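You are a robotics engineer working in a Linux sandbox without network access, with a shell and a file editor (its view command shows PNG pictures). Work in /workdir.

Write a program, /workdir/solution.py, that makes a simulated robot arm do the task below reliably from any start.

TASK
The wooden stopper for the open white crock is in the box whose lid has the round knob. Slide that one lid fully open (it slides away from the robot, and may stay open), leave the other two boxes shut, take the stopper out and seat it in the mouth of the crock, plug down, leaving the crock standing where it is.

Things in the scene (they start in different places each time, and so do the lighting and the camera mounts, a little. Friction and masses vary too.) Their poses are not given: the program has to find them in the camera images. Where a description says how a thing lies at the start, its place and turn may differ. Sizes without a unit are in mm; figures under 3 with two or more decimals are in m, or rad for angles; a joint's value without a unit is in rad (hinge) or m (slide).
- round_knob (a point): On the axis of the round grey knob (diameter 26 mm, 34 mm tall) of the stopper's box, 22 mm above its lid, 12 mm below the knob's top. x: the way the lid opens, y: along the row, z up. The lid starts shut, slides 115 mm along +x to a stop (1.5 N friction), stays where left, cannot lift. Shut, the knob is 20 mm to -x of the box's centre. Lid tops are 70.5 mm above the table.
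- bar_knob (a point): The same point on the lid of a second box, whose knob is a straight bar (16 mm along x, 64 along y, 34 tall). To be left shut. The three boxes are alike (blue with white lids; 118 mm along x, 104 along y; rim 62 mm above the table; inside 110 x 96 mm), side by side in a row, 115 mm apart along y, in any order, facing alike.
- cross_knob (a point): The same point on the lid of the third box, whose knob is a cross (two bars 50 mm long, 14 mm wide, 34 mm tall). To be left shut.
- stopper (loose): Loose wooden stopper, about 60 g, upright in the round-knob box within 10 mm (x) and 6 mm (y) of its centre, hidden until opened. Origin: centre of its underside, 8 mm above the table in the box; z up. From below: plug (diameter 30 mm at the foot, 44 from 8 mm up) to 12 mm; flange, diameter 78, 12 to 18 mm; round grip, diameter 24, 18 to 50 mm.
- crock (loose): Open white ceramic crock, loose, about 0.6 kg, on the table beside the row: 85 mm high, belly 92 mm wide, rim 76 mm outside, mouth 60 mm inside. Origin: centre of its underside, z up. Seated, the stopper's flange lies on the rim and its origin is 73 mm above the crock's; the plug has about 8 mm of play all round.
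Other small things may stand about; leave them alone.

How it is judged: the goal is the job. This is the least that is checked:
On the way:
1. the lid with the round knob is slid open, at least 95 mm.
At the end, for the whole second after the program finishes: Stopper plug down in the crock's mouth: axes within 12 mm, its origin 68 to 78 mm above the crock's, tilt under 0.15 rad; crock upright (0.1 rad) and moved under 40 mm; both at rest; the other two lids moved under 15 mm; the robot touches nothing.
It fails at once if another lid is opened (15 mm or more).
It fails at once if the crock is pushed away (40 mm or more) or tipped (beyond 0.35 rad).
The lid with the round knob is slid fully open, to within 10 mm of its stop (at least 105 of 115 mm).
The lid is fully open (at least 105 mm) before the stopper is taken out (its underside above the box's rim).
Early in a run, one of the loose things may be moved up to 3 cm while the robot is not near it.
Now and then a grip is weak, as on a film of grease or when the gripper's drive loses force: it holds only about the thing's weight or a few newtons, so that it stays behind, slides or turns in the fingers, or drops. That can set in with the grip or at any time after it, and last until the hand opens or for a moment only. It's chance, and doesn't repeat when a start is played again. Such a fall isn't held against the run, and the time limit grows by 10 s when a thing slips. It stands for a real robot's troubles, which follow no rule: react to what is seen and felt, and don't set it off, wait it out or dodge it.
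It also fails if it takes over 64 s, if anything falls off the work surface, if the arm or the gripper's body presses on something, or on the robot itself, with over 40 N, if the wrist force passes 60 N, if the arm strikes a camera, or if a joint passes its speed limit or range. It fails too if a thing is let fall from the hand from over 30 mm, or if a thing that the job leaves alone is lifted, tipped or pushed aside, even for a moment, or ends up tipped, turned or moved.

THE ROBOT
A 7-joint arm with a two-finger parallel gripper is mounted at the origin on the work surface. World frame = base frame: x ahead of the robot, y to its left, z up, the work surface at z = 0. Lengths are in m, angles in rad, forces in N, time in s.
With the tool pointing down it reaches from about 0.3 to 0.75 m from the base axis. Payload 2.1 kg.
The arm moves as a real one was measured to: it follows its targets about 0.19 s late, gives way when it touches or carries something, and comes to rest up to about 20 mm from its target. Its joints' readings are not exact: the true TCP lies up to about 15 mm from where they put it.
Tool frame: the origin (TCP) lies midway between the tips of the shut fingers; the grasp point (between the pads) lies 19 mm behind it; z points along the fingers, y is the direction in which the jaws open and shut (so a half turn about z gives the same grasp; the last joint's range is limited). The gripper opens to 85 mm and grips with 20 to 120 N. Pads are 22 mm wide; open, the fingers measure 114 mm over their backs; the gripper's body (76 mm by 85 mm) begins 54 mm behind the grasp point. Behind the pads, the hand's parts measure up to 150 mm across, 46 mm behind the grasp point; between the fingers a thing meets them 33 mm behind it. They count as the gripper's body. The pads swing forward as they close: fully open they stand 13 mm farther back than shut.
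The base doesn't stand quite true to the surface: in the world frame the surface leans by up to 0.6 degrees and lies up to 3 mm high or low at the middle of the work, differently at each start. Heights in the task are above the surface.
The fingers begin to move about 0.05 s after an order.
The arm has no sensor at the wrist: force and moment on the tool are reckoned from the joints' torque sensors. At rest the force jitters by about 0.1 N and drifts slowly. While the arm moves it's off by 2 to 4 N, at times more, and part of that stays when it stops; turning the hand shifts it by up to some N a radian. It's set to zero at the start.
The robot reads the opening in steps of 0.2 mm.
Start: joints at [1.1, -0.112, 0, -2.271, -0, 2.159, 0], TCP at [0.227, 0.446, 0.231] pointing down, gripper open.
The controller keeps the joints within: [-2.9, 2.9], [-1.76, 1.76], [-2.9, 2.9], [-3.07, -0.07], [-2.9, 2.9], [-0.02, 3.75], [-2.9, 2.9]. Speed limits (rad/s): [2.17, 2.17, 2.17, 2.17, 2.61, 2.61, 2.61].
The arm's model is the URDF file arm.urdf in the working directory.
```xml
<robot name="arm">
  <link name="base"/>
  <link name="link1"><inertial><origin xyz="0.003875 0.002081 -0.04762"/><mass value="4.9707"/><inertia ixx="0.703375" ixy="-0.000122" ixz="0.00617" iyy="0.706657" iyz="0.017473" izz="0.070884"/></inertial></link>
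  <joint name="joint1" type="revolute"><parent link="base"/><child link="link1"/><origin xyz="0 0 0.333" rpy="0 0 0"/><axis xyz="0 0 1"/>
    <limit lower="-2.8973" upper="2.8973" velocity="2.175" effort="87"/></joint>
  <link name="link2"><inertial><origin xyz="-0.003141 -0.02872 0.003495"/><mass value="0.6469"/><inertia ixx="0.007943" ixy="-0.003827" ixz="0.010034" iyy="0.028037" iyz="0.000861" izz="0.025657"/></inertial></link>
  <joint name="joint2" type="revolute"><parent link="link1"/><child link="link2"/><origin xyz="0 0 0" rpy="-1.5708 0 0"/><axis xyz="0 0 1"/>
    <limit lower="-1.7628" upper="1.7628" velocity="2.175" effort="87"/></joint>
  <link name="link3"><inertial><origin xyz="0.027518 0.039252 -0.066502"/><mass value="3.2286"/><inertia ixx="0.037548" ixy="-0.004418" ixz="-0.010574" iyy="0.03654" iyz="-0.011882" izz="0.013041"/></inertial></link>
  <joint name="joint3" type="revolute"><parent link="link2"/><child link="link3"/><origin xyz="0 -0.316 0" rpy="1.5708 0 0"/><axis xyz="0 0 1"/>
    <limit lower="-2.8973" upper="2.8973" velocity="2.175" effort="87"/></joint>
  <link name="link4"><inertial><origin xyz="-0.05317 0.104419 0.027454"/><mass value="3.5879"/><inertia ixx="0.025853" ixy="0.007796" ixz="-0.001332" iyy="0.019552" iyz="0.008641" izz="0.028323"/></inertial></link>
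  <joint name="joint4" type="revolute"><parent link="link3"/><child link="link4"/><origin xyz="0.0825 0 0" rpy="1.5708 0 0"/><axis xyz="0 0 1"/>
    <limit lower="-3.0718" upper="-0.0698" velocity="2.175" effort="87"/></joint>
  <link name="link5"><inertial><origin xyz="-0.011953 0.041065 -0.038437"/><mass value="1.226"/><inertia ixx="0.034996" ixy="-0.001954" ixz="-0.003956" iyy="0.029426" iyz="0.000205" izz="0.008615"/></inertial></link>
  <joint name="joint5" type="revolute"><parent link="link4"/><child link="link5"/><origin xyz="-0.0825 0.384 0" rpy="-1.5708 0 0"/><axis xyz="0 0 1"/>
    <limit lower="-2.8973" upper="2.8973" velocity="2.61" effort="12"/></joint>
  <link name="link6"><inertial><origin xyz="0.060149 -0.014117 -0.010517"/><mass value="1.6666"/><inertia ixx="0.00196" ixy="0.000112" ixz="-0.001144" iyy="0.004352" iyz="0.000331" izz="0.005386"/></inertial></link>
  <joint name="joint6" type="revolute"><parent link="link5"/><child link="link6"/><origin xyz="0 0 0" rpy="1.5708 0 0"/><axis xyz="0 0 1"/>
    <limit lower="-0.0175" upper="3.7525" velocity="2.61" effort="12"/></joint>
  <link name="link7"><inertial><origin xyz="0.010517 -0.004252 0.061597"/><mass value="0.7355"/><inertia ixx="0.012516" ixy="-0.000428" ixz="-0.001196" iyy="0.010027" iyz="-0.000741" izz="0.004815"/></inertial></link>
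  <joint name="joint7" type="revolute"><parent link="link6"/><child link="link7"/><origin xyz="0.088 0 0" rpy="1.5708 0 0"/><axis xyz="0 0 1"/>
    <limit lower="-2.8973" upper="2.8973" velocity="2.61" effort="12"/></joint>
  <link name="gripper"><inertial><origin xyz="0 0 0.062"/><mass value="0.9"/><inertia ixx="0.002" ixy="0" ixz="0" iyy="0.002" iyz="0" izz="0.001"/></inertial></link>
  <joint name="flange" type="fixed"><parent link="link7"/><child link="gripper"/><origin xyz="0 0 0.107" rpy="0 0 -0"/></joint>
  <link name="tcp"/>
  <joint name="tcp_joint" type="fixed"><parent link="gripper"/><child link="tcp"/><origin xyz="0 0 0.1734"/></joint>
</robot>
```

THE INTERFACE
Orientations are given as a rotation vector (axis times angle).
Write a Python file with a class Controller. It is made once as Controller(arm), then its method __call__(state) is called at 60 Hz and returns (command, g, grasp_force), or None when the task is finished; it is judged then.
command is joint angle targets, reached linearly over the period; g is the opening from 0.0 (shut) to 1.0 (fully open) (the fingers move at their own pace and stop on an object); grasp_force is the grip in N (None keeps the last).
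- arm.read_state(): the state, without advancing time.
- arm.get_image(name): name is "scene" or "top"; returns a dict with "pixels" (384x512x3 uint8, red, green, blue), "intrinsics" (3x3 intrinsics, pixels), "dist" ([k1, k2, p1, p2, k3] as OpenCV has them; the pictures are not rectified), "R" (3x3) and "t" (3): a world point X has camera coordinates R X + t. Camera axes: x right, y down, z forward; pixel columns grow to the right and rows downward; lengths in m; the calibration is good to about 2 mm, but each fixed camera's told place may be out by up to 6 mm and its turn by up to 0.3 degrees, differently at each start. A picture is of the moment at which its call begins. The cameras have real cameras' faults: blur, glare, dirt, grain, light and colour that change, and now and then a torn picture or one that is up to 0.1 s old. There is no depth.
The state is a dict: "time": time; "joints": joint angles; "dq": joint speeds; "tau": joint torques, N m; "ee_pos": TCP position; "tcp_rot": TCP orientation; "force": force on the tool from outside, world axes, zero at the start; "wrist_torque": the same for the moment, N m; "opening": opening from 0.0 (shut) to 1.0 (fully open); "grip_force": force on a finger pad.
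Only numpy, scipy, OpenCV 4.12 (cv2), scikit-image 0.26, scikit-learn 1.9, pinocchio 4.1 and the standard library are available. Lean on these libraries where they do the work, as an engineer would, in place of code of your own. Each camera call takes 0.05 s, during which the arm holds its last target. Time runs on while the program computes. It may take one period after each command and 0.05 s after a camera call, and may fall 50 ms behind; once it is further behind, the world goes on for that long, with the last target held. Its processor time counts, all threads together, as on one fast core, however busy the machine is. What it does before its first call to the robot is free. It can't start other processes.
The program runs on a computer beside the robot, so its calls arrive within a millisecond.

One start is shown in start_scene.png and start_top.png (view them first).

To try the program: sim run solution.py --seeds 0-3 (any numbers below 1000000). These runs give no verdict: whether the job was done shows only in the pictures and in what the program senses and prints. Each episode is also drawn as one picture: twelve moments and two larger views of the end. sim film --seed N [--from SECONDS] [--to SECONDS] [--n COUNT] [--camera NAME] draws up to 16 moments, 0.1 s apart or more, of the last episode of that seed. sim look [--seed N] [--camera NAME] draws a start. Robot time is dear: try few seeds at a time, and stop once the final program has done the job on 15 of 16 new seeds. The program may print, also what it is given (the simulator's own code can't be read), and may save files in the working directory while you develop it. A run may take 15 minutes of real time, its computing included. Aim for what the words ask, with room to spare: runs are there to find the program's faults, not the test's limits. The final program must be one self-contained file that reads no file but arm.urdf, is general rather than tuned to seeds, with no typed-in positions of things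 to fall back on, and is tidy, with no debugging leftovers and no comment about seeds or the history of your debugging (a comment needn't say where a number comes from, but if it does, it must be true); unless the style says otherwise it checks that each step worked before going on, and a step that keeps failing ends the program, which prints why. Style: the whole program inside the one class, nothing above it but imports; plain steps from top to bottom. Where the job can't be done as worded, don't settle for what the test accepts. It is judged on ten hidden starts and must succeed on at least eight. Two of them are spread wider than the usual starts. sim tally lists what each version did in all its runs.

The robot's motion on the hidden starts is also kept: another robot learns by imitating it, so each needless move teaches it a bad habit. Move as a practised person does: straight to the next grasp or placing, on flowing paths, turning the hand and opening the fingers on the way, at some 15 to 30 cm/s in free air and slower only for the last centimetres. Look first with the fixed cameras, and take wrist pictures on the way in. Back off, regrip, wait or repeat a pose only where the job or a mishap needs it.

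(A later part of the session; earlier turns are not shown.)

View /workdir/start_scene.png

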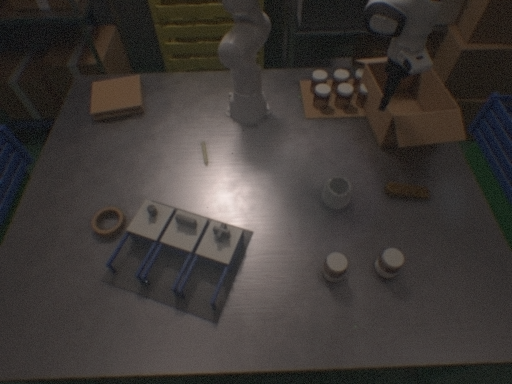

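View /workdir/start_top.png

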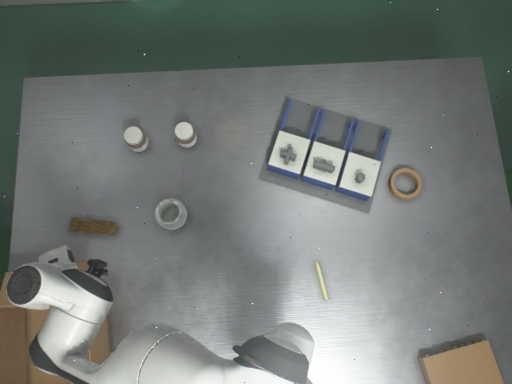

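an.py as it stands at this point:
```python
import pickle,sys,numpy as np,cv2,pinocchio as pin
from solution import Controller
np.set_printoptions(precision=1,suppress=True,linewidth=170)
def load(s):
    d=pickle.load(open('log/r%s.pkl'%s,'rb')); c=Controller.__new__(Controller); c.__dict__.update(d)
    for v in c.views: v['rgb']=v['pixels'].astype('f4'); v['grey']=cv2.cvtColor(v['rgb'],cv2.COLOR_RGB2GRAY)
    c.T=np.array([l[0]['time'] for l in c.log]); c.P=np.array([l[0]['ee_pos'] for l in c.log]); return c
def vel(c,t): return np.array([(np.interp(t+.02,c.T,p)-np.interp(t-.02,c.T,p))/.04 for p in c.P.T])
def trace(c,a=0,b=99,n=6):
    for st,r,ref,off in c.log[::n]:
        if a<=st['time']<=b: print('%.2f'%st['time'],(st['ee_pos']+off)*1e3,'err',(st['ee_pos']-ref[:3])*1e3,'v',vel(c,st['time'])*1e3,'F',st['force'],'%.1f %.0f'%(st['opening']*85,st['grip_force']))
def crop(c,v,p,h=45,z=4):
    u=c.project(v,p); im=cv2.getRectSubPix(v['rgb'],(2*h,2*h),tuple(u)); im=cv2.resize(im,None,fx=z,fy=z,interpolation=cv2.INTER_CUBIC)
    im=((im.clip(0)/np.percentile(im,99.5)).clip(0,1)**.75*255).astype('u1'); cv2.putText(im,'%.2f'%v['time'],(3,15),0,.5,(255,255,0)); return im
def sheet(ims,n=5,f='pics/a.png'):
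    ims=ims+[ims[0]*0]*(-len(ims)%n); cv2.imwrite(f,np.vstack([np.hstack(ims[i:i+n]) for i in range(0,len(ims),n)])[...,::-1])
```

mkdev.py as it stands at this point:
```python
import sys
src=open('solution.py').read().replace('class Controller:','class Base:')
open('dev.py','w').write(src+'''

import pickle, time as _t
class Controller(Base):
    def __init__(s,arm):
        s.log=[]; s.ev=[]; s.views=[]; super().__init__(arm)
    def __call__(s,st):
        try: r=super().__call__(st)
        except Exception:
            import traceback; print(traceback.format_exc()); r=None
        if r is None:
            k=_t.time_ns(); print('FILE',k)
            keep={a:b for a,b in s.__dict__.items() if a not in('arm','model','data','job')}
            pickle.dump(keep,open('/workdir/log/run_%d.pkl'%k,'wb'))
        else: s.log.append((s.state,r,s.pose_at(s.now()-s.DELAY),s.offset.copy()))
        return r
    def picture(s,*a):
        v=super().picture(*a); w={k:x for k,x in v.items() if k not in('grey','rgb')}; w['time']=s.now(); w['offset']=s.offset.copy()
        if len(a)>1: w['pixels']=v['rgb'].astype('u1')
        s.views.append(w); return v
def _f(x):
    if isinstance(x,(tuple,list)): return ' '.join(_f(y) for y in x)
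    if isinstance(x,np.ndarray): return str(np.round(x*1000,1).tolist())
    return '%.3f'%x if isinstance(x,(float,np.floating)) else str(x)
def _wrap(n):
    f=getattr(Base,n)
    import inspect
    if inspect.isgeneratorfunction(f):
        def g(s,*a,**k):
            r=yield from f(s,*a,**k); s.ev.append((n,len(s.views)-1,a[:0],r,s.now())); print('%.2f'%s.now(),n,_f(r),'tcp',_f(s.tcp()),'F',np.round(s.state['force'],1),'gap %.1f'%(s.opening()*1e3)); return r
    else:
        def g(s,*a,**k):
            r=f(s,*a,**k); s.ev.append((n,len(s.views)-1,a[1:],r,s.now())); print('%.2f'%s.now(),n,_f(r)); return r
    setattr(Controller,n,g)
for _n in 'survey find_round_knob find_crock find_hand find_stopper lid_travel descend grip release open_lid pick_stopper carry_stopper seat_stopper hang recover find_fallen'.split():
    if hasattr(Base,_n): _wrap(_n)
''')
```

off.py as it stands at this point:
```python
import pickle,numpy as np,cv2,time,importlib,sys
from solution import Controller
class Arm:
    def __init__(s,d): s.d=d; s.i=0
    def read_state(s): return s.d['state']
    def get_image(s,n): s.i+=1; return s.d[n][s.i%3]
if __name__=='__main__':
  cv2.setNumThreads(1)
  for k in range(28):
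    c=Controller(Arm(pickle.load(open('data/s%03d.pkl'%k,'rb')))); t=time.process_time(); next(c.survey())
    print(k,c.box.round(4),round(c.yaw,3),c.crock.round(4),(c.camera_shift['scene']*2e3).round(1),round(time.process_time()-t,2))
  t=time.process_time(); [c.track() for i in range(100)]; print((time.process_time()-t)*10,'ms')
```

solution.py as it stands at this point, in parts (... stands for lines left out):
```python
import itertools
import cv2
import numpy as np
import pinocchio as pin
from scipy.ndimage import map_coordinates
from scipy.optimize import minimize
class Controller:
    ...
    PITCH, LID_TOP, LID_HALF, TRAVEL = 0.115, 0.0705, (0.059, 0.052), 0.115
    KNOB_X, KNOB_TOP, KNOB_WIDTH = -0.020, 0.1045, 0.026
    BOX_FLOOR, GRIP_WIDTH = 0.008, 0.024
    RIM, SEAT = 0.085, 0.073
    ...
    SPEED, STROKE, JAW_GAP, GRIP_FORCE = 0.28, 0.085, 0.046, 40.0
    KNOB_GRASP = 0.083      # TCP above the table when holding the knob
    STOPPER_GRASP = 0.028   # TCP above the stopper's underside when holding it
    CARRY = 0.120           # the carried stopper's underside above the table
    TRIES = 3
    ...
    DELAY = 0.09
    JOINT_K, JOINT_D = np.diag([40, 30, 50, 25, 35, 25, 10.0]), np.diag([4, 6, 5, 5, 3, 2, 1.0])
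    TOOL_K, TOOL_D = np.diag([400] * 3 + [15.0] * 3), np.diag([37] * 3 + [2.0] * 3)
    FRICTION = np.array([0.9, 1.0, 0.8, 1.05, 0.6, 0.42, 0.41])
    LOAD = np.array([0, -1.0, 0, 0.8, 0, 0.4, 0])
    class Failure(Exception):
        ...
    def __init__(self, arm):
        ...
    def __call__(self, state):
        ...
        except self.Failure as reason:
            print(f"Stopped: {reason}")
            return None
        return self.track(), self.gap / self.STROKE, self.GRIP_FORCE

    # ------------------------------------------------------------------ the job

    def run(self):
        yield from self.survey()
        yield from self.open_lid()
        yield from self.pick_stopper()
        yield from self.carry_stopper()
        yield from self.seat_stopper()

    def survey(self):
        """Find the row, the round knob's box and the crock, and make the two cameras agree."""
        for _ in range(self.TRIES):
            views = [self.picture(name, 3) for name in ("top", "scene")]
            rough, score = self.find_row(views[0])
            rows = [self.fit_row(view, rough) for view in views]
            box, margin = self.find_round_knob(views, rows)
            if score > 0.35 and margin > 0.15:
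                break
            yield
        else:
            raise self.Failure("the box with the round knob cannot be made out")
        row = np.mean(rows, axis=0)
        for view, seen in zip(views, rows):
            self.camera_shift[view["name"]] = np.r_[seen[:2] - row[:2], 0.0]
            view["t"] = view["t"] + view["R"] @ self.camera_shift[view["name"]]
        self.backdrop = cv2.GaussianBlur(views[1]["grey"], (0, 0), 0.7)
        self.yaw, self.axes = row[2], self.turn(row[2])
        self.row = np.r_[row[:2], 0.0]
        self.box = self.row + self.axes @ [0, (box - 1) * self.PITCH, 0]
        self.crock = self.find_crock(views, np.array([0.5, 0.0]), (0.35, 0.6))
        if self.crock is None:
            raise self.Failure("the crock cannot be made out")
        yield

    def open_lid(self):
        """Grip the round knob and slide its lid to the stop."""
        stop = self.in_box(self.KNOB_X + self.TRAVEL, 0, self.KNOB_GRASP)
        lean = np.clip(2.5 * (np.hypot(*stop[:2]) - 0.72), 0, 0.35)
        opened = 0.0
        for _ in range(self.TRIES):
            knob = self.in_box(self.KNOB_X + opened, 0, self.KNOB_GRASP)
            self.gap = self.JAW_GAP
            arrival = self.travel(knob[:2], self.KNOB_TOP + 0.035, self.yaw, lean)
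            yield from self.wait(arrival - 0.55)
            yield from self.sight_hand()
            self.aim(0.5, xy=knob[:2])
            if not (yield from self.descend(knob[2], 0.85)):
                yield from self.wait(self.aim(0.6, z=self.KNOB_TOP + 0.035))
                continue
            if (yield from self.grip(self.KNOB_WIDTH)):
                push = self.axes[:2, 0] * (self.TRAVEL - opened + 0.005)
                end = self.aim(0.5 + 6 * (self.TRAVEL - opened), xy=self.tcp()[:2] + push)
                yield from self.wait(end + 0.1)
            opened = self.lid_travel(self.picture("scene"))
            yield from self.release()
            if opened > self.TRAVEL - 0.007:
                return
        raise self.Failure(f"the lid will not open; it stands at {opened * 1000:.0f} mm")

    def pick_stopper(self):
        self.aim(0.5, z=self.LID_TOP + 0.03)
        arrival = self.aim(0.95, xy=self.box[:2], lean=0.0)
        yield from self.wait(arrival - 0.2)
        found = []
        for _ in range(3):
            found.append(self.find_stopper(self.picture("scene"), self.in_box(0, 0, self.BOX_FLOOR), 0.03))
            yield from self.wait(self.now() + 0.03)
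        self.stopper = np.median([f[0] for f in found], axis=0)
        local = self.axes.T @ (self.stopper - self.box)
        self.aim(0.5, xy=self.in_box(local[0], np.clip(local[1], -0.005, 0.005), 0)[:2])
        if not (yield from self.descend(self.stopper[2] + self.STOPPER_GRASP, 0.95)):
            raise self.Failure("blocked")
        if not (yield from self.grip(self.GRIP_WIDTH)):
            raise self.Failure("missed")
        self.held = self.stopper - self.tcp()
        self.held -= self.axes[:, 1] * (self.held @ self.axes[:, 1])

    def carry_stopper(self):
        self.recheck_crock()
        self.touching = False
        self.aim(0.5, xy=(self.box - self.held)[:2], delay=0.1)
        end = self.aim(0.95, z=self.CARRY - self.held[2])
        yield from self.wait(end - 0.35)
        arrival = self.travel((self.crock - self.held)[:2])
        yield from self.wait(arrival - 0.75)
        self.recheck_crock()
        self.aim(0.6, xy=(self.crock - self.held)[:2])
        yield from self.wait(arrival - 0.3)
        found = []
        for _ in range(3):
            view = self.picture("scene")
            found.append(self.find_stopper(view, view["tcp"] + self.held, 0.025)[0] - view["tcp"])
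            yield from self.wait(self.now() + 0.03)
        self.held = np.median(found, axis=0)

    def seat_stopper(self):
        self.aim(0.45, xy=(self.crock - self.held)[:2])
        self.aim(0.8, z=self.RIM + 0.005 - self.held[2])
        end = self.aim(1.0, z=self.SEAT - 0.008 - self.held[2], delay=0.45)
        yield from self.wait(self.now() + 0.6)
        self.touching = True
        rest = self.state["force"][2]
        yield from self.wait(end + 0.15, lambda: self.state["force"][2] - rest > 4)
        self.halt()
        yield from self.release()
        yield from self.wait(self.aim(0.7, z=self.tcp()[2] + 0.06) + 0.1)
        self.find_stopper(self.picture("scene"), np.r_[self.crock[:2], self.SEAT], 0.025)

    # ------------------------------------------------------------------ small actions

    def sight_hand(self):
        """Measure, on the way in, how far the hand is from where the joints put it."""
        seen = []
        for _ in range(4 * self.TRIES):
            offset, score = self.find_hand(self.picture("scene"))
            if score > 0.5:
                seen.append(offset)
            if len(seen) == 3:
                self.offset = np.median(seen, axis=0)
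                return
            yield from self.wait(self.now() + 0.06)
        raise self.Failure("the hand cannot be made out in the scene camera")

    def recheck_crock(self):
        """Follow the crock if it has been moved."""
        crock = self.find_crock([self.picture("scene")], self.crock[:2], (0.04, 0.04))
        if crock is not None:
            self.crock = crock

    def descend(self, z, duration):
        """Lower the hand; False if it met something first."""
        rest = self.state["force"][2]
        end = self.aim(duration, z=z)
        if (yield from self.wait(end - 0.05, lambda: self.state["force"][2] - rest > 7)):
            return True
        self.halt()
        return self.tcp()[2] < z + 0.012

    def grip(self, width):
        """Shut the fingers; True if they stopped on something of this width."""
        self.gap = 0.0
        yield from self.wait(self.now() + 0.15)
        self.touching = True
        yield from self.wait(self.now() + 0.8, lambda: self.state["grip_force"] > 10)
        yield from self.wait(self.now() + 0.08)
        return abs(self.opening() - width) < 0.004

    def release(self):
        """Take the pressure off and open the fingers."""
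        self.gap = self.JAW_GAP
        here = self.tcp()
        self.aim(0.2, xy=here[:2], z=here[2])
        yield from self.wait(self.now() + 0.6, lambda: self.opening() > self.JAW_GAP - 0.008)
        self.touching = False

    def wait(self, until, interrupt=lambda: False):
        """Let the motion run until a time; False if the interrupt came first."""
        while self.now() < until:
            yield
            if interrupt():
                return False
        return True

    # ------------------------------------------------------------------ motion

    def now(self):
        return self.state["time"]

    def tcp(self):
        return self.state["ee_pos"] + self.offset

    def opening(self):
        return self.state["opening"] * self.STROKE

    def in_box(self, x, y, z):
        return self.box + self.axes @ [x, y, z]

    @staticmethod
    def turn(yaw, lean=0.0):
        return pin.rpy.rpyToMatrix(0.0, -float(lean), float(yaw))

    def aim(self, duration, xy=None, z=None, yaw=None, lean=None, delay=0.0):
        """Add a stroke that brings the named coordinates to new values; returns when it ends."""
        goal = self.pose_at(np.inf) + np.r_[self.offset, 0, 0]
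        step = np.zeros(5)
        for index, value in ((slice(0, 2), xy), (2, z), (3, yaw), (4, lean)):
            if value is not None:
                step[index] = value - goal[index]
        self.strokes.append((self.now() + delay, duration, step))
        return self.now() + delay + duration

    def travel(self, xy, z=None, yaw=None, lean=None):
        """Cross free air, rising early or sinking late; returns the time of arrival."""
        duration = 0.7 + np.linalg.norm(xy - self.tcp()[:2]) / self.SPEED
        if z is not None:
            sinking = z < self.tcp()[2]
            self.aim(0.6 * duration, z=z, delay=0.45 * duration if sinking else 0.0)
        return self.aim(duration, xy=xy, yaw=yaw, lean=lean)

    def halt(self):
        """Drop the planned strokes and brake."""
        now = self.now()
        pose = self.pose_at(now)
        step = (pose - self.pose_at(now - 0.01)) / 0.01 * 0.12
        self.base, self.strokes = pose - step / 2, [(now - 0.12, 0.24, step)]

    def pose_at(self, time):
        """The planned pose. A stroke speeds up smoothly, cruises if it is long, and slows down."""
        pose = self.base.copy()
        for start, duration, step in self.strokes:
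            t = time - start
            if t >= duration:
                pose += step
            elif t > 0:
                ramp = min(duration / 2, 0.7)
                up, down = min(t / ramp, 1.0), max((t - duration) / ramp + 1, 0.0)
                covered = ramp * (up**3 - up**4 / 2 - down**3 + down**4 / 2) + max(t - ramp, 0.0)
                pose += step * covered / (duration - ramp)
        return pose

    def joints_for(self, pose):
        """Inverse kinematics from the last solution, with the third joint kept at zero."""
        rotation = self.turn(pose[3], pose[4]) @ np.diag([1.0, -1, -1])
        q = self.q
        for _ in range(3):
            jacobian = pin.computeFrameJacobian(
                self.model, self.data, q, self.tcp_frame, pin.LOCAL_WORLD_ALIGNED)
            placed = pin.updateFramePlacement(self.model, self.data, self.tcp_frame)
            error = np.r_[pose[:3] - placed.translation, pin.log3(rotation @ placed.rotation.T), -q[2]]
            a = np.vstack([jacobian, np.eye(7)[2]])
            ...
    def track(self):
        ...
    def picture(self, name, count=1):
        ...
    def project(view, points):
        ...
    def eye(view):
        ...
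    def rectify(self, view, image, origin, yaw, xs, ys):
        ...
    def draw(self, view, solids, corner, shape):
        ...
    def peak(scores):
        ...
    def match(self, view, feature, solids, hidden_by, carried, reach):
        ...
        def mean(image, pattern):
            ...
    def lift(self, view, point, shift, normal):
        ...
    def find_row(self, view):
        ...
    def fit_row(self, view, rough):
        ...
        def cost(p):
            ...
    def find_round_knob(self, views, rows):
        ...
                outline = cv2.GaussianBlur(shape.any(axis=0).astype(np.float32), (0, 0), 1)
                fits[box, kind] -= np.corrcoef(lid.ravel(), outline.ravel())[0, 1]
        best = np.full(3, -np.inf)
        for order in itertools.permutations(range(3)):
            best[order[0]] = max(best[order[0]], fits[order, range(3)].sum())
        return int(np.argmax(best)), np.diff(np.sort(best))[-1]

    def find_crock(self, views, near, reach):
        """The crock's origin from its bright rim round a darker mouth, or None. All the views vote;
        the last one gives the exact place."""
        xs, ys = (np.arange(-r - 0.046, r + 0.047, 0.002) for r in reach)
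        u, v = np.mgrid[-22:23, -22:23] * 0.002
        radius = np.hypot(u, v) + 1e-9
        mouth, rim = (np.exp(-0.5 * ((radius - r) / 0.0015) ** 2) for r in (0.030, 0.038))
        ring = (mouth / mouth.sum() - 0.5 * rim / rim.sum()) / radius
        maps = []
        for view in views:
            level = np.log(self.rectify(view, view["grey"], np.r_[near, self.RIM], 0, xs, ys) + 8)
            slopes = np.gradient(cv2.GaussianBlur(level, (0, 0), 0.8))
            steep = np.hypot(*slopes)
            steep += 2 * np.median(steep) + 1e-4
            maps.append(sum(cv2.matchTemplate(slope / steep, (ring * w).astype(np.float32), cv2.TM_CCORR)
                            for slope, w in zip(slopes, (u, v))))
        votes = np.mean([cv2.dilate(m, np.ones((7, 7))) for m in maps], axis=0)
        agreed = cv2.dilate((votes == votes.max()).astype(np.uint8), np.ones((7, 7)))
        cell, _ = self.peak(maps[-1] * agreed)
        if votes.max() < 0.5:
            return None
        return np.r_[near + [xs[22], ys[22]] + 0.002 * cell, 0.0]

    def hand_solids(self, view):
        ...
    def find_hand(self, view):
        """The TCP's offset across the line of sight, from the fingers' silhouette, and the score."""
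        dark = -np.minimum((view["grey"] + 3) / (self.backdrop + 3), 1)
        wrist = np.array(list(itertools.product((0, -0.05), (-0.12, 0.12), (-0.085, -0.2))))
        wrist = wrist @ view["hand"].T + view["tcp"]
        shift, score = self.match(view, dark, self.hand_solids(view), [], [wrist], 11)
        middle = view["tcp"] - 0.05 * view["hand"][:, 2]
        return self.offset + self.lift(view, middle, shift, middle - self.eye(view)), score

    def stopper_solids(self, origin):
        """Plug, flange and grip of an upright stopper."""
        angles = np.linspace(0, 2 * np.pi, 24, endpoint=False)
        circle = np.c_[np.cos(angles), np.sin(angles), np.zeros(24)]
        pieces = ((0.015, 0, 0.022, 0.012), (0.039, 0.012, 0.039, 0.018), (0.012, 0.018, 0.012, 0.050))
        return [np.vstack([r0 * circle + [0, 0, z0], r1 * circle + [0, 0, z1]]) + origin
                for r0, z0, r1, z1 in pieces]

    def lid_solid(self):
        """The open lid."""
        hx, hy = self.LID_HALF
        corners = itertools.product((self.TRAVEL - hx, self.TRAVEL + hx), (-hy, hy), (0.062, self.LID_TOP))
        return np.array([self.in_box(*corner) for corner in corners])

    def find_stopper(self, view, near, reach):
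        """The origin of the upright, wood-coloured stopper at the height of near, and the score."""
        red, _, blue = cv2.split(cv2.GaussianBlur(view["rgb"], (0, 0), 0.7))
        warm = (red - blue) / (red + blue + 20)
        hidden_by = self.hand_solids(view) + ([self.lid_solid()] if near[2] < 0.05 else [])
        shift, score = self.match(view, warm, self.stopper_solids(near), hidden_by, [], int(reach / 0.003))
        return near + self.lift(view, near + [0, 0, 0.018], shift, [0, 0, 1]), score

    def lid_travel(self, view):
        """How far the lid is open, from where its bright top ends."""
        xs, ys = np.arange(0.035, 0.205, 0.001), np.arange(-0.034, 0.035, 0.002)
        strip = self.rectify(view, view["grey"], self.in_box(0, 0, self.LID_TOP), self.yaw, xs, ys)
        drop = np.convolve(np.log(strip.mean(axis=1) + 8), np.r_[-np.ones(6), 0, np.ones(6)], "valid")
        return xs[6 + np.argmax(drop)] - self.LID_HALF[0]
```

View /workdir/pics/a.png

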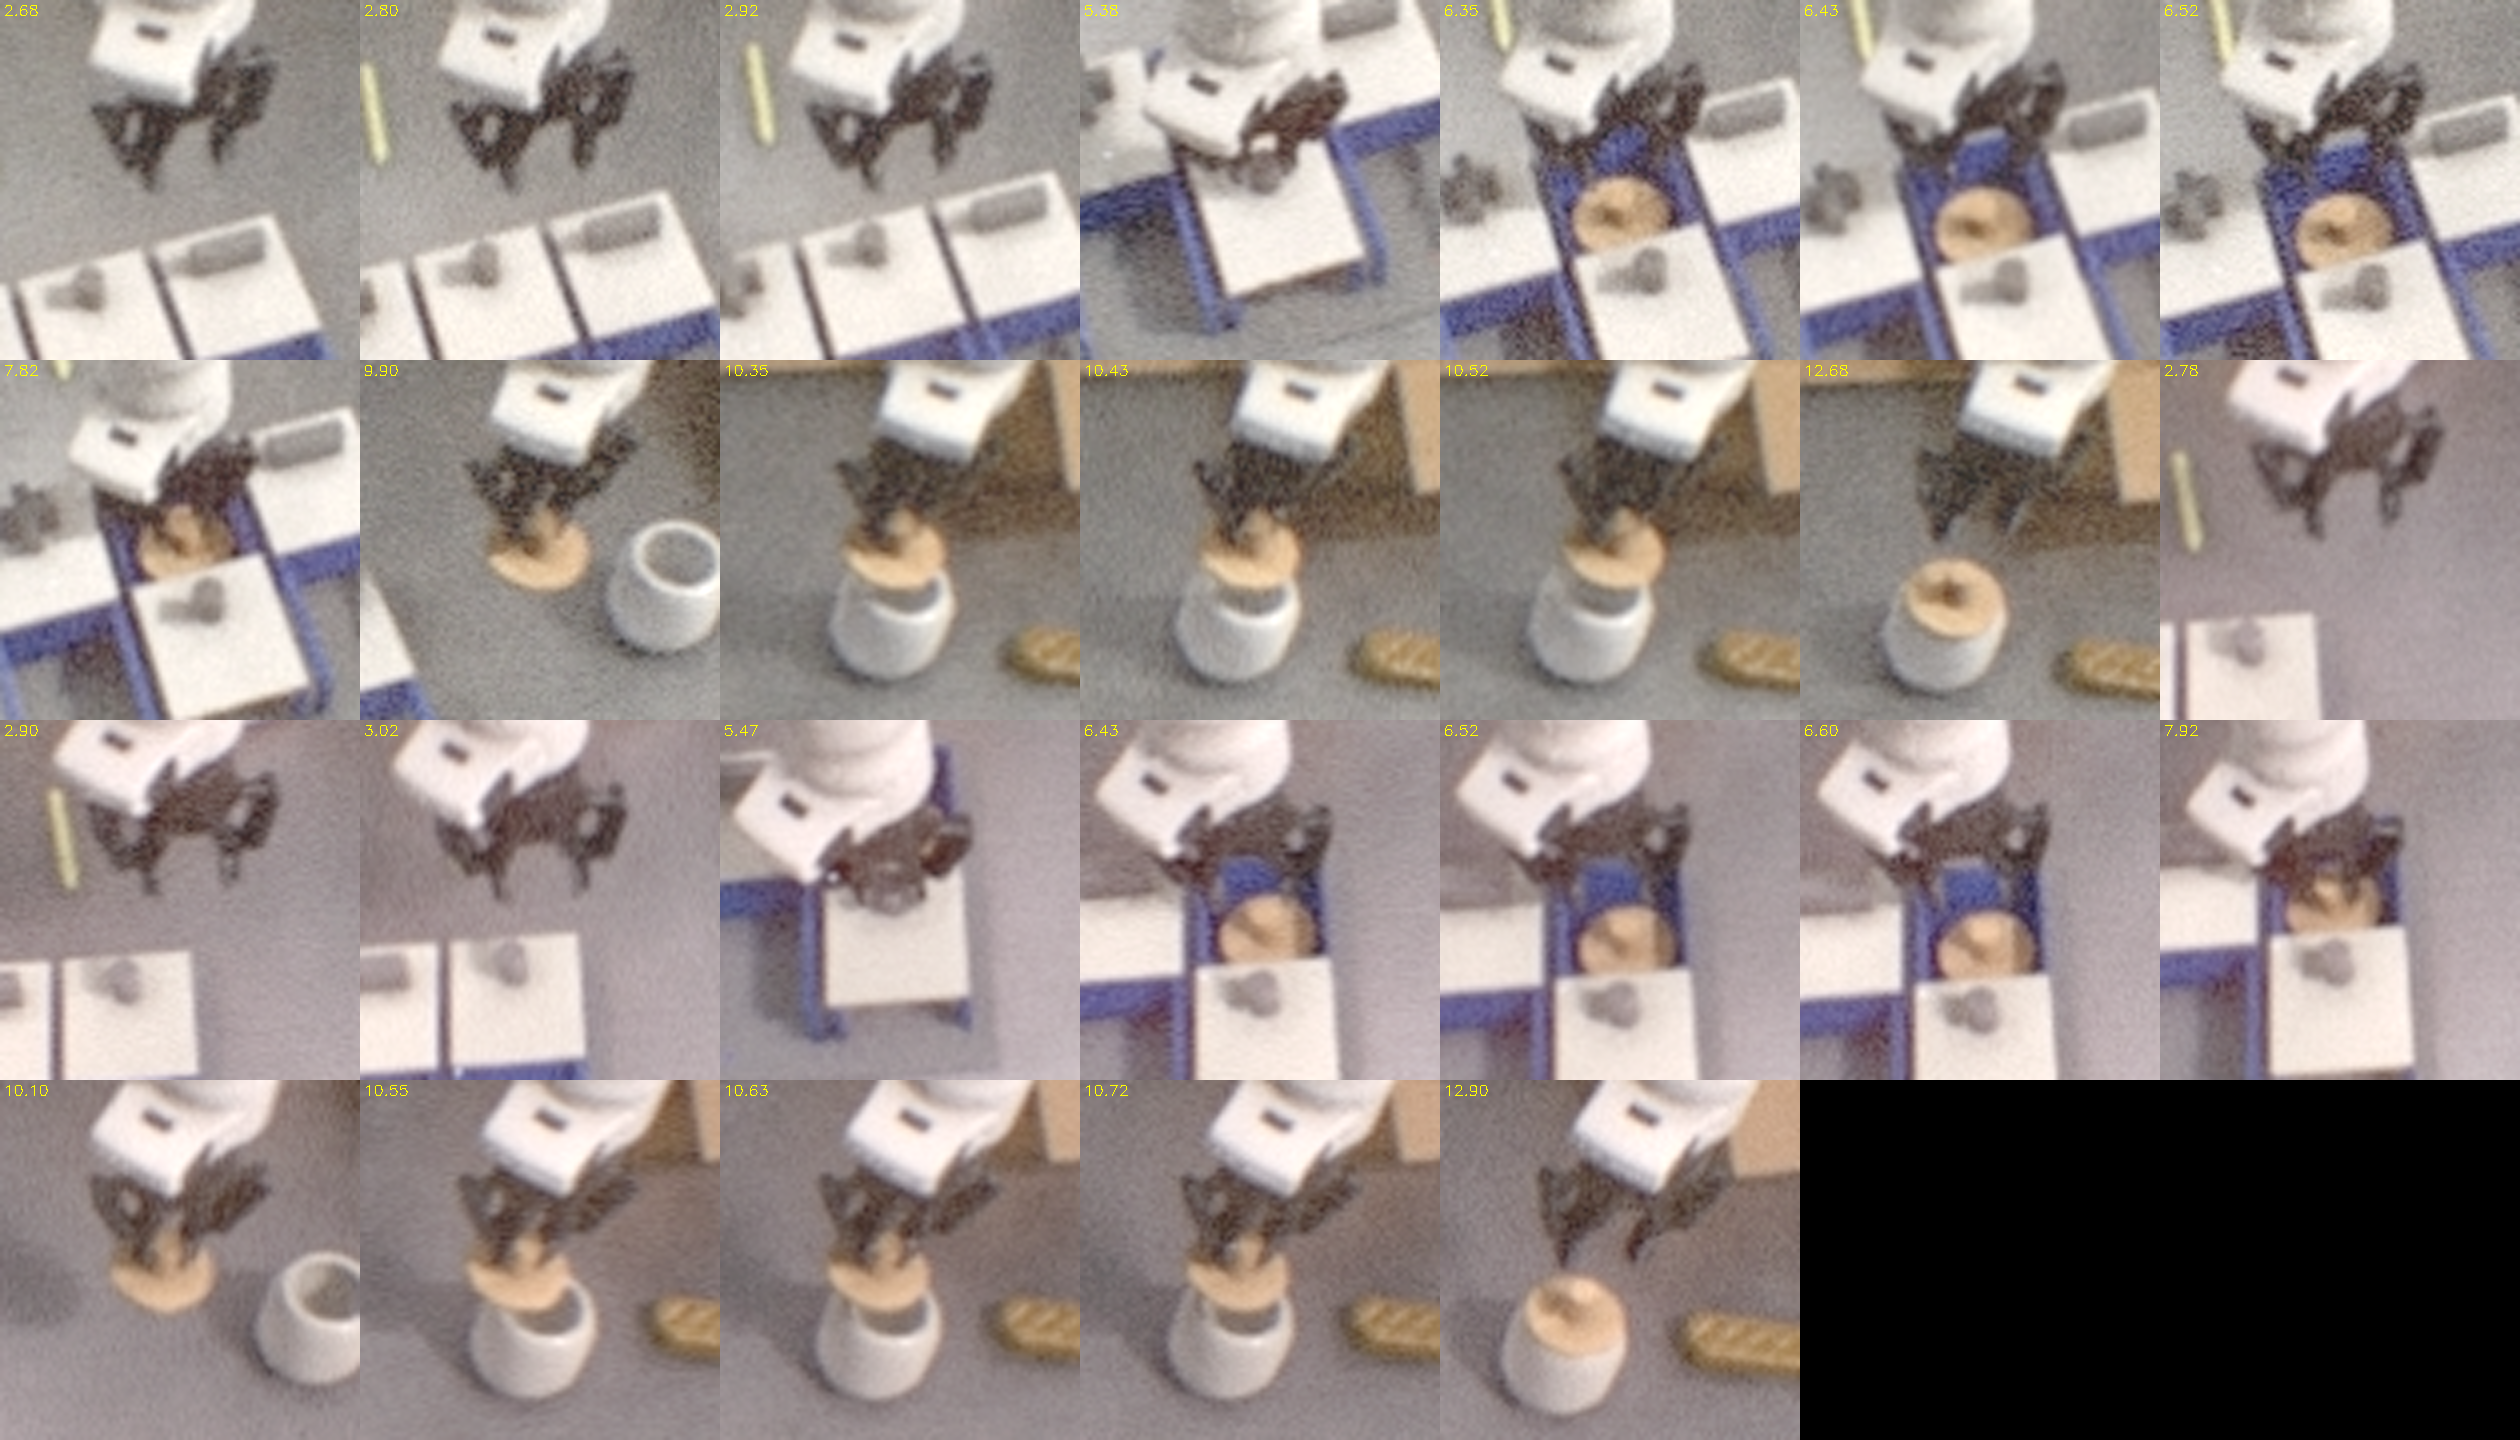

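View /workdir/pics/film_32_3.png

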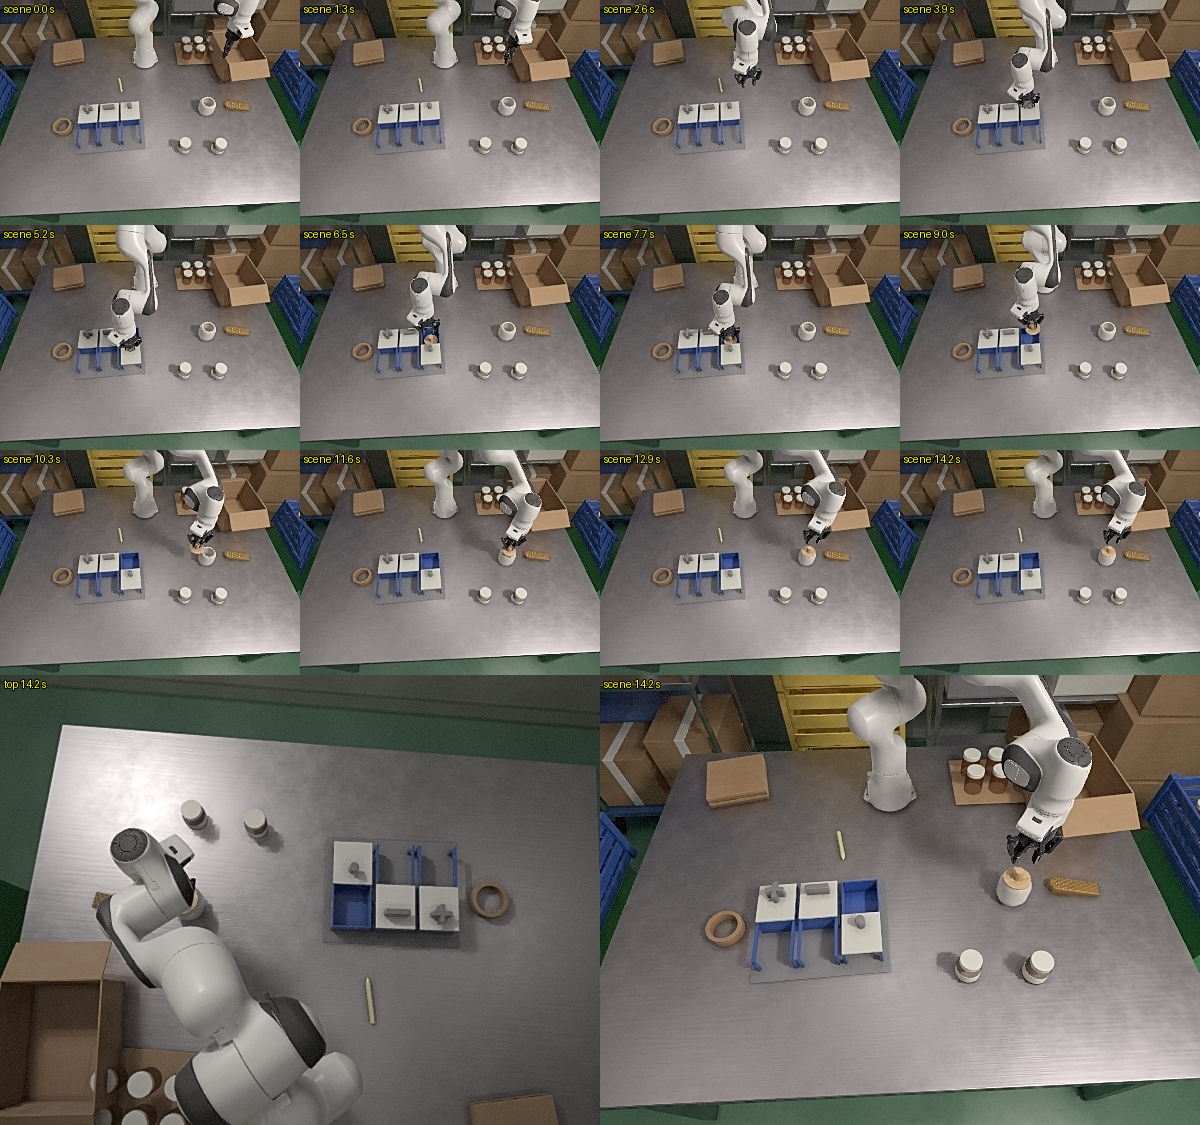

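```bash
cd /workdir; python3 - <<'E'
s=open('solution.py').read()
a=s.index("    def run(self):"); b=s.index("    def survey(self):")
s=s[:a]+'''    def run(self):
        yield from self.survey()
        yield from self.open_lid()
        stopper = yield from self.look_into_box()
        for _ in range(self.TRIES + 1):
            if (yield from self.pick_stopper(stopper)) and (yield from self.carry_stopper()):
                yield from self.seat_stopper()
            yield from self.let_go()
            stopper = yield from self.find_released_stopper()
            if stopper[2] == self.SEAT:
                return
            yield from self.return_to(stopper)
        raise self.Failure("the stopper keeps ending up outside the crock's mouth")

'''+s[b:]
s=s.replace('''        self.backdrop = cv2.GaussianBlur(views[1]["grey"], (0, 0), 0.7)
''','''        self.backdrop = views[1]
''')
a=s.index("    def open_lid(self):"); b=s.index("    def wait(self")
s=s[:a]+'''    def open_lid(self):
        """Grip the round knob and slide its lid to the stop."""
        stop = self.in_box(self.KNOB_X + self.TRAVEL, 0, 0)
        lean = np.clip(2.5 * (np.linalg.norm(stop) - 0.72), 0, 0.35)
        along, across = self.axes[:, 0], self.axes[:, 1]
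        opened = 0.0
        self.gap = self.JAW_GAP
        for _ in range(self.TRIES):
            knob = self.in_box(self.KNOB_X + opened, 0, self.KNOB_GRASP)
            yield from self.approach(knob, self.KNOB_TOP + 0.018, self.yaw, lean)
            if (yield from self.descend(knob[2], 0.8)) and (yield from self.grip(self.KNOB_WIDTH)):
                # The lid cannot give sideways, so the jaws have centred the hand on the knob.
                self.offset = self.offset + across * ((knob - self.tcp()) @ across)
                remaining = self.TRAVEL - opened
                stop = self.tcp() + along * remaining
                end = self.aim(0.5 + 5.5 * remaining, xy=(stop - 0.007 * along)[:2])
                end = self.aim(0.6, xy=(stop + 0.004 * along)[:2], start=end - 0.35)
                if not (yield from self.wait(end, self.empty_handed)):
                    self.halt()
            self.release()
            opened = np.clip(self.lid_travel(self.picture("scene", 3)), 0, self.TRAVEL)
            if opened > self.TRAVEL - 0.006:
                return
            yield from self.wait(self.aim(0.6, z=self.KNOB_TOP + 0.025) - 0.2)
        raise self.Failure(f"the lid will not open; it stands at {opened * 1000:.0f} mm")

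    def look_into_box(self):
        """Draw back over the open box and find the stopper in it on the way."""
        self.aim(0.55, z=self.LID_TOP + 0.032)
        arrival = self.aim(0.95, xy=self.box[:2], lean=0.0)
        yield from self.wait(arrival - 0.3)
        floor = self.in_box(0, 0, self.BOX_FLOOR)
        stopper = yield from self.sight(lambda view: self.find_stopper(view, floor, 0.027), 2)
        if stopper is None:
            raise self.Failure("no stopper can be made out in the open box")
        return stopper

    def pick_stopper(self, stopper):
        """Come down on the stopper and take it by its grip."""
        target = stopper
        if stopper[2] == self.BOX_FLOOR:
            x, y, _ = self.axes.T @ (stopper - self.box)
            target = self.in_box(x, np.clip(y, -0.005, 0.005), 0)   # the fingers' backs clear the walls
        self.aim(0.45, xy=target[:2])
        if not (yield from self.descend(stopper[2] + self.STOPPER_GRASP, 0.95)):
            return False
        if not (yield from self.grip(self.GRIP_WIDTH)):
            return False
        jaws = pin.exp3(np.array(self.state["tcp_rot"]))[:, 1]
        self.held = stopper - self.tcp()
        self.held -= jaws * (self.held @ jaws)
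        return True

    def carry_stopper(self):
        """Lift the stopper clear and take it to the crock; False if it is lost on the way."""
        self.touching = False
        if self.support(self.tcp()) == self.BOX_FLOOR:
            self.aim(0.6, xy=(self.box - self.held)[:2], start=self.now() + 0.1)
        lifted = self.aim(1.0, z=self.CARRY - self.held[2])
        if not (yield from self.wait(lifted - 0.4, self.empty_handed)):
            return False
        self.recheck_crock()
        arrival = self.travel((self.crock - self.held)[:2])
        if not (yield from self.wait(arrival - 0.75, self.empty_handed)):
            return False
        self.recheck_crock()
        self.aim(0.6, xy=(self.crock - self.held)[:2])
        self.aim(0.9, z=self.RIM + 0.016 - self.held[2], start=arrival - 0.35)
        if not (yield from self.wait(arrival - 0.15, self.empty_handed)):
            return False
        held = yield from self.sight(self.find_held_stopper, 3)
        if held is not None:
            self.held = held
        return not self.empty_handed()

    def seat_stopper(self):
        """Lower the plug into the mouth until the flange is felt to rest on the rim."""
        for _ in range(self.TRIES):
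            seat = np.r_[self.crock[:2], self.SEAT]
            self.aim(0.45, xy=(seat - self.held)[:2])
            free = self.state["force"][2]
            end = self.aim(1.3, z=self.SEAT - 0.014 - self.held[2])
            if not (yield from self.wait(end + 0.2, lambda: self.felt(free) or self.empty_handed())):
                self.halt()
            if self.empty_handed() or self.tcp()[2] + self.held[2] < self.SEAT + 0.005:
                return
            # It stopped early: either it has slid down in the fingers, or the plug is on the rim.
            self.aim(0.2, z=self.tcp()[2])
            view = self.picture("scene", 3)
            if np.linalg.norm(self.find_stopper(view, seat, 0.04)[0] - seat) < 0.009:
                return
            self.held = self.find_stopper(view, np.r_[seat[:2], self.RIM], 0.04)[0] - view["tcp"]
            yield from self.wait(self.aim(0.5, z=self.tcp()[2] + 0.016) - 0.15)
        raise self.Failure("the plug will not go into the crock's mouth")

    def let_go(self):
        """Open the fingers and rise clear of the stopper, wherever it is."""
        self.halt()
        self.release()
        yield from self.wait(self.now() + 0.15)
        here = self.tcp()
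        clear = self.LID_TOP + 0.032 if self.support(here) == self.BOX_FLOOR else self.SEAT + 0.085
        yield from self.wait(self.aim(0.7, z=max(clear, here[2])))

    def find_released_stopper(self):
        """The origin of the stopper that has left the hand, once it stands still."""
        last = np.full(3, np.inf)
        for _ in range(6 * self.TRIES):
            stopper, score = self.search_stopper(self.picture("scene"))
            if score > self.SURE and np.linalg.norm(stopper - last) < 0.003:
                return stopper
            last = stopper
            yield from self.wait(self.now() + 0.1)
        raise self.Failure("the stopper has left the hand and is not standing upright in view")

    def return_to(self, stopper):
        """Bring the hand back above a stopper that was lost, turned so that it clears what is near."""
        if stopper[2] == self.BOX_FLOOR:
            yield from self.wait(self.travel(stopper[:2], self.LID_TOP + 0.032, self.yaw) - 0.3)
            return

        def crowding(yaw):
            spots = [stopper + self.turn(yaw) @ [x, y, 0] for x in (-0.025, 0.025)
                     for y in (-0.08, -0.06, -0.04, 0.04, 0.06, 0.08)]
            return sum(self.support(spot) > stopper[2] + 0.02 for spot in spots) + 0.1 * abs(yaw - self.yaw)

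        yaw = min(self.yaw + np.radians(np.arange(-90, 91, 15)), key=crowding)
        yield from self.approach(stopper, max(stopper[2] + 0.07, self.KNOB_TOP + 0.018), yaw, 0.0)

    # ------------------------------------------------------------------ small actions

    def approach(self, point, height, yaw, lean):
        """Go above a point, correcting on the way in for where the scene camera sees the hand."""
        yield from self.wait(self.travel(point[:2], height, yaw, lean) - 0.15)
        offset = yield from self.sight(self.find_hand, 3)
        if offset is None:
            raise self.Failure("the hand cannot be made out in the scene camera")
        self.offset = offset
        self.aim(0.45, xy=point[:2])

    def sight(self, find, count):
        """The median of so many good findings in fresh scene pictures, or None."""
        found = []
        for _ in range(count + 3 * self.TRIES):
            place, score = find(self.picture("scene"))
            if score > self.SURE:
                found.append(place)
            if len(found) >= count and np.linalg.norm(found[-1] - found[-2]) < 0.005:
                return np.median(found[-3:], axis=0)
            yield from self.wait(self.now() + 0.04)
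        return None

    def recheck_crock(self):
        """Follow the crock if it has been moved."""
        crock = self.find_crock([self.picture("scene")], self.crock[:2], (0.04, 0.04))
        if crock is not None and np.linalg.norm(crock - self.crock) > 0.003:
            self.crock = crock

    def descend(self, z, duration):
        """Lower the open hand; False if it met something well before getting there."""
        free = self.state["force"][2]
        if (yield from self.wait(self.aim(duration, z=z) - 0.05, lambda: self.felt(free + 3))):
            return True
        self.halt()
        self.aim(0.25, z=self.tcp()[2] + 0.004)
        return self.tcp()[2] < z + 0.012

    def grip(self, width):
        """Shut the fingers; True if they stopped on something of this width."""
        self.gap = 0.0
        yield from self.wait(self.now() + 0.15)
        self.touching = True
        yield from self.wait(self.now() + 0.5, lambda: self.state["grip_force"] > 10 or self.empty_handed())
        yield from self.wait(self.now() + 0.08)
        return abs(self.opening() - width) < 0.006

    def release(self):
        """Take the pressure off and open the fingers."""
        self.gap = self.JAW_GAP
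        if self.touching:
            self.aim(0.2, xy=self.tcp()[:2], z=self.tcp()[2])
        self.touching = False

    def felt(self, free):
        """Whether something pushes the hand up, given the upward force read in free air."""
        return self.state["force"][2] > free + 4.5

    def empty_handed(self):
        return self.opening() < 0.015

'''+s[b:]
s=s.replace('''    TRIES = 3
''','''    TRIES = 3
    SURE = 0.6              # the least correlation at which a thing counts as seen
''')
s=s.replace("lean=None, delay=0.0):","lean=None, start=None):").replace('''        self.strokes.append((self.now() + delay, duration, step))
        return self.now() + delay + duration
''','''        start = self.now() if start is None else start
        self.strokes.append((start, duration, step))
        return start + duration
''')
s=s.replace('''            sinking = z < self.tcp()[2]
            self.aim(0.6 * duration, z=z, delay=0.45 * duration if sinking else 0.0)
''','''            wait = 0.3 * duration + 0.45 if z < self.tcp()[2] else 0.0
            self.aim(0.7 * duration, z=z, start=self.now() + wait)
''')
s=s.replace('''        dark = -np.minimum((view["grey"] + 3) / (self.backdrop + 3), 1)
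''','''        behind = cv2.GaussianBlur(self.backdrop["grey"], (0, 0), 0.7)
        dark = -np.minimum((view["grey"] + 3) / (behind + 3), 1)
''')
a=s.index("    def lid_solid(self):"); b=s.index("    def lid_travel(")
s=s[:a]+'''    def lids(self):
        """The centres of the three lids in the round-knob box's frame, that one being open."""
        middle = (self.row - self.box) @ self.axes[:, 1]
        places = middle + self.PITCH * np.array([-1, 0, 1])
        return [(self.TRAVEL if abs(y) < 0.01 else 0.0, y) for y in places]

    def support(self, point):
        """The height at which the stopper would stand at a point's place."""
        x, y, _ = self.axes.T @ (point - self.box)
        hx, hy = self.LID_HALF
        if np.linalg.norm(point[:2] - self.crock[:2]) < 0.046:
            return self.RIM
        if any(abs(x - lx) < hx and abs(y - ly) < self.PITCH / 2 for lx, ly in self.lids()):
            return self.LID_TOP
        return self.BOX_FLOOR if abs(x) < hx and abs(y) < hy else 0.0

    def warmth(self, view):
        """How wood-coloured each pixel is, with the table taken as grey."""
        table = self.rectify(view, view["rgb"], [0.5, 0, 0], 0, *[np.arange(-0.3, 0.3, 0.02)] * 2) + 1
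        red, _, blue = cv2.split(cv2.GaussianBlur(view["rgb"], (0, 0), 0.7))
        blue *= np.median(table[..., 0] / table[..., 2])
        return (red - blue) / (red + blue + 2 * np.median(table))

    def find_stopper(self, view, near, reach, feature=None):
        """The origin of the upright stopper at the height of near, and the score."""
        hidden_by = self.hand_solids(view)
        if near[2] < 0.05:
            hx, hy = self.LID_HALF
            for x, y in self.lids():
                corners = itertools.product((x - hx, x + hx), (y - hy, y + hy), (0.062, self.LID_TOP))
                hidden_by.append(np.array([self.in_box(*corner) for corner in corners]))
        feature = self.warmth(view) if feature is None else feature
        shift, score = self.match(view, feature, self.stopper_solids(near), hidden_by, [], int(reach / 0.003))
        return near + self.lift(view, near + [0, 0, 0.018], shift, [0, 0, 1]), score

    def find_held_stopper(self, view):
        """The held stopper's origin relative to the TCP, and the score."""
        stopper, score = self.find_stopper(view, view["tcp"] + self.held, 0.033)
        return stopper - view["tcp"], score

    def search_stopper(self, view):
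        """The stopper's origin anywhere below the hand, and the score. It is the wood that was not
        there at first, on the first support that the line of sight to it meets."""
        new = self.warmth(view) - np.maximum(self.warmth(self.backdrop), 0)
        blobs = cv2.GaussianBlur(new, (0, 0), 5)
        span = np.arange(-0.25, 0.25, 0.004)
        below = np.r_[view["tcp"][:2], self.SEAT + 0.018]
        cell, _ = self.peak(self.rectify(view, blobs, below, 0, span, span))
        flange, eye = below + np.r_[span[0] + 0.004 * cell, 0], self.eye(view)
        for height in (self.SEAT, self.RIM, self.LID_TOP, self.BOX_FLOOR, 0.0):
            near = eye + (flange - eye) * (height + 0.018 - eye[2]) / (flange[2] - eye[2])
            stopper, score = self.find_stopper(view, np.r_[near[:2], height], 0.024)
            stopper[2] = height
            if height == self.SEAT and np.linalg.norm(stopper[:2] - self.crock[:2]) < 0.012:
                break
            if self.support(stopper) == height:
                break
        return stopper, score

'''+s[b:]
s=s.replace('''near, reach, feature=None):''','near, reach):').replace('''        feature = self.warmth(view) if feature is None else feature
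        shift, score = self.match(view, feature, self.stopper_solids(near), hidden_by, [], int(reach / 0.003))
''','''        solids = self.stopper_solids(near)
        shift, score = self.match(view, self.warmth(view), solids, hidden_by, [], int(reach / 0.003))
''')
open('solution.py','w').write(s)
d=open('mkdev.py').read()
d=d.replace("find_stopper lid_travel descend grip release open_lid pick_stopper carry_stopper seat_stopper hang recover find_fallen","find_held_stopper search_stopper lid_travel descend grip open_lid look_into_box pick_stopper carry_stopper seat_stopper find_released_stopper return_to")
open('mkdev.py','w').write(d)
E
python3 - <<'E'
from an import *
import time
for s in(2,3):
    c=load(s); c.backdrop=c.views[1]
    for n,i,a,r,t in c.ev:
        v=c.views[i]
        if n=='find_stopper':
            t0=time.time(); p,sc=c.find_stopper(v,*a); print(r[0]*1e3,p*1e3,round(sc,2),round(time.time()-t0,3))
    t0=time.time(); print(c.search_stopper(c.views[-1]),time.time()-t0, c.search_stopper(c.views[8]))
from off import *
for k in range(28):
    c=Controller(Arm(pickle.load(open('data/s%03d.pkl'%k,'rb')))); next(c.survey())
    o=[]
    for i in range(3):
        r=c.find_crock([c.picture('scene')],c.crock[:2]+[.02,-.02],(.04,.04)); o.append(None if r is None else (r-c.crock)[:2]*1e3)
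    print(k,*o,c.find_crock([c.picture('scene')],c.crock[:2]+[.0,-.07],(.04,.04)),round(c.lid_travel(c.picture('scene',3)),3))
E
```

```text
[475.9 -44.3   8. ] [476.7 -44.6   8. ] 0.95 0.016
[475.9 -44.3   8. ] [477.1 -44.6   8. ] 0.95 0.013
[475.9 -44.    8. ] [477.1 -44.3   8. ] 0.94 0.013
[384.  341.5 120.1] [386.5 340.7 120.1] 0.9 0.012
[380.8 351.1 120. ] [384.1 349.5 120. ] 0.9 0.012
[378.8 361.8 119.6] [382.1 360.2 119.6] 0.91 0.013
[386.4 356.8  73. ] [387.2 356.6  73. ] 0.94 0.012
(array([0.4, 0.4, 0.1]), np.float32(0.93392235)) 0.0344998836517334 (array([ 0.5, -0. ,  0. ]), np.float32(0.94810474))
[465.9 -98.    8. ] [466.3 -98.    8. ] 0.94 0.009
[464.7 -97.7   8. ] [465.9 -97.7   8. ] 0.94 0.009
[465.5 -97.7   8. ] [465.9 -97.7   8. ] 0.95 0.012
[437.  309.6 120.8] [438.5 309.6 120.8] 0.91 0.009
[435.8 320.8 120. ] [437.3 320.8 120. ] 0.89 0.01
[436.4 327.2 118.9] [437.6 327.3 118.9] 0.88 0.008
[430.9 344.3  73. ] [431.7 344.1  73. ] 0.95 0.008
(array([0.4, 0.3, 0.1]), np.float32(0.94791055)) 0.027632474899291992 (array([ 0.5, -0.1,  0. ]), np.float32(0.94266385))
0 [ 0.2 -0.2] [0.  0.2] [0. 0.] None 0.001
1 [ 0.  -0.2] [0. 0.] [ 0.2 -0.2] None 0.001
2 [-0.2 -0.2] [ 0.  -0.2] [-0.2 -0.2] None 0.001
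3 [-0.2  0. ] [-0.2  0. ] [-0.2  0. ] None 0.001
4 [-0.2  0. ] [-0.4  0.2] [-0.6  0. ] None 0.002
5 [ 1.6 -0.2] [1.6 0. ] [1.6 0. ] None 0.001
6 [0. 0.] [0.  0.2] [0. 0.] None 0.001
7 [ 0.  -0.2] [0.2 0. ] [-0.2 -0.2] None 0.001
8 [0.  0.2] [0. 0.] [0. 0.] None 0.002
9 [0. 0.] [0. 0.] [0. 0.] None 0.002
10 [0. 0.] [-0.2  0.4] [0. 0.] None 0.001
11 [0. 0.] [0.2 0.2] [0.2 0. ] None 0.001
12 [-0.2  0.2] [-0.2  0. ] [-0.2  0. ] None 0.001
13 [ 0.  -0.2] [-0.2 -0.2] [-0.2  0. ] None 0.001
14 [0.  0.2] [-0.2  0.2] [-0.4  0.4] None 0.0
15 [0.2 0.4] [-0.6  0.2] [-0.2  0.4] None 0.001
16 [0.  0.4] [0.2 0. ] [0.  0.2] None 0.0
17 [0. 0.] [ 0.2 -0.2] [0. 0.] None 0.001
18 [0.  0.2] [0.2 0. ] [ 0.2 -0.4] None 0.0
19 [-0.2  0.2] [-0.2  0.4] [-0.2  0.2] None 0.002
20 [0.  0.4] [ 0.  -0.4] [0.  0.2] None 0.001
21 [-0.2  0.2] [-0.2 -0.2] [ 0.  -0.4] None 0.0
22 [-0.2 -0.2] [-0.2 -0.2] [-0.2 -0.2] None 0.001
23 [-0.2  0. ] [-0.2  0. ] [-0.2  0.2] None 0.001
24 [0. 0.] [0. 0.] [0.  0.2] None 0.002
25 [0.  0.2] [-0.2  0.4] [0.  0.2] None 0.001
26 [1.2 0. ] [0.4 0.4] [-0.4  0.4] None 0.0
27 [-0.2  0. ] [-0.4  0.2] [-0.4  0. ] None 0.001
```

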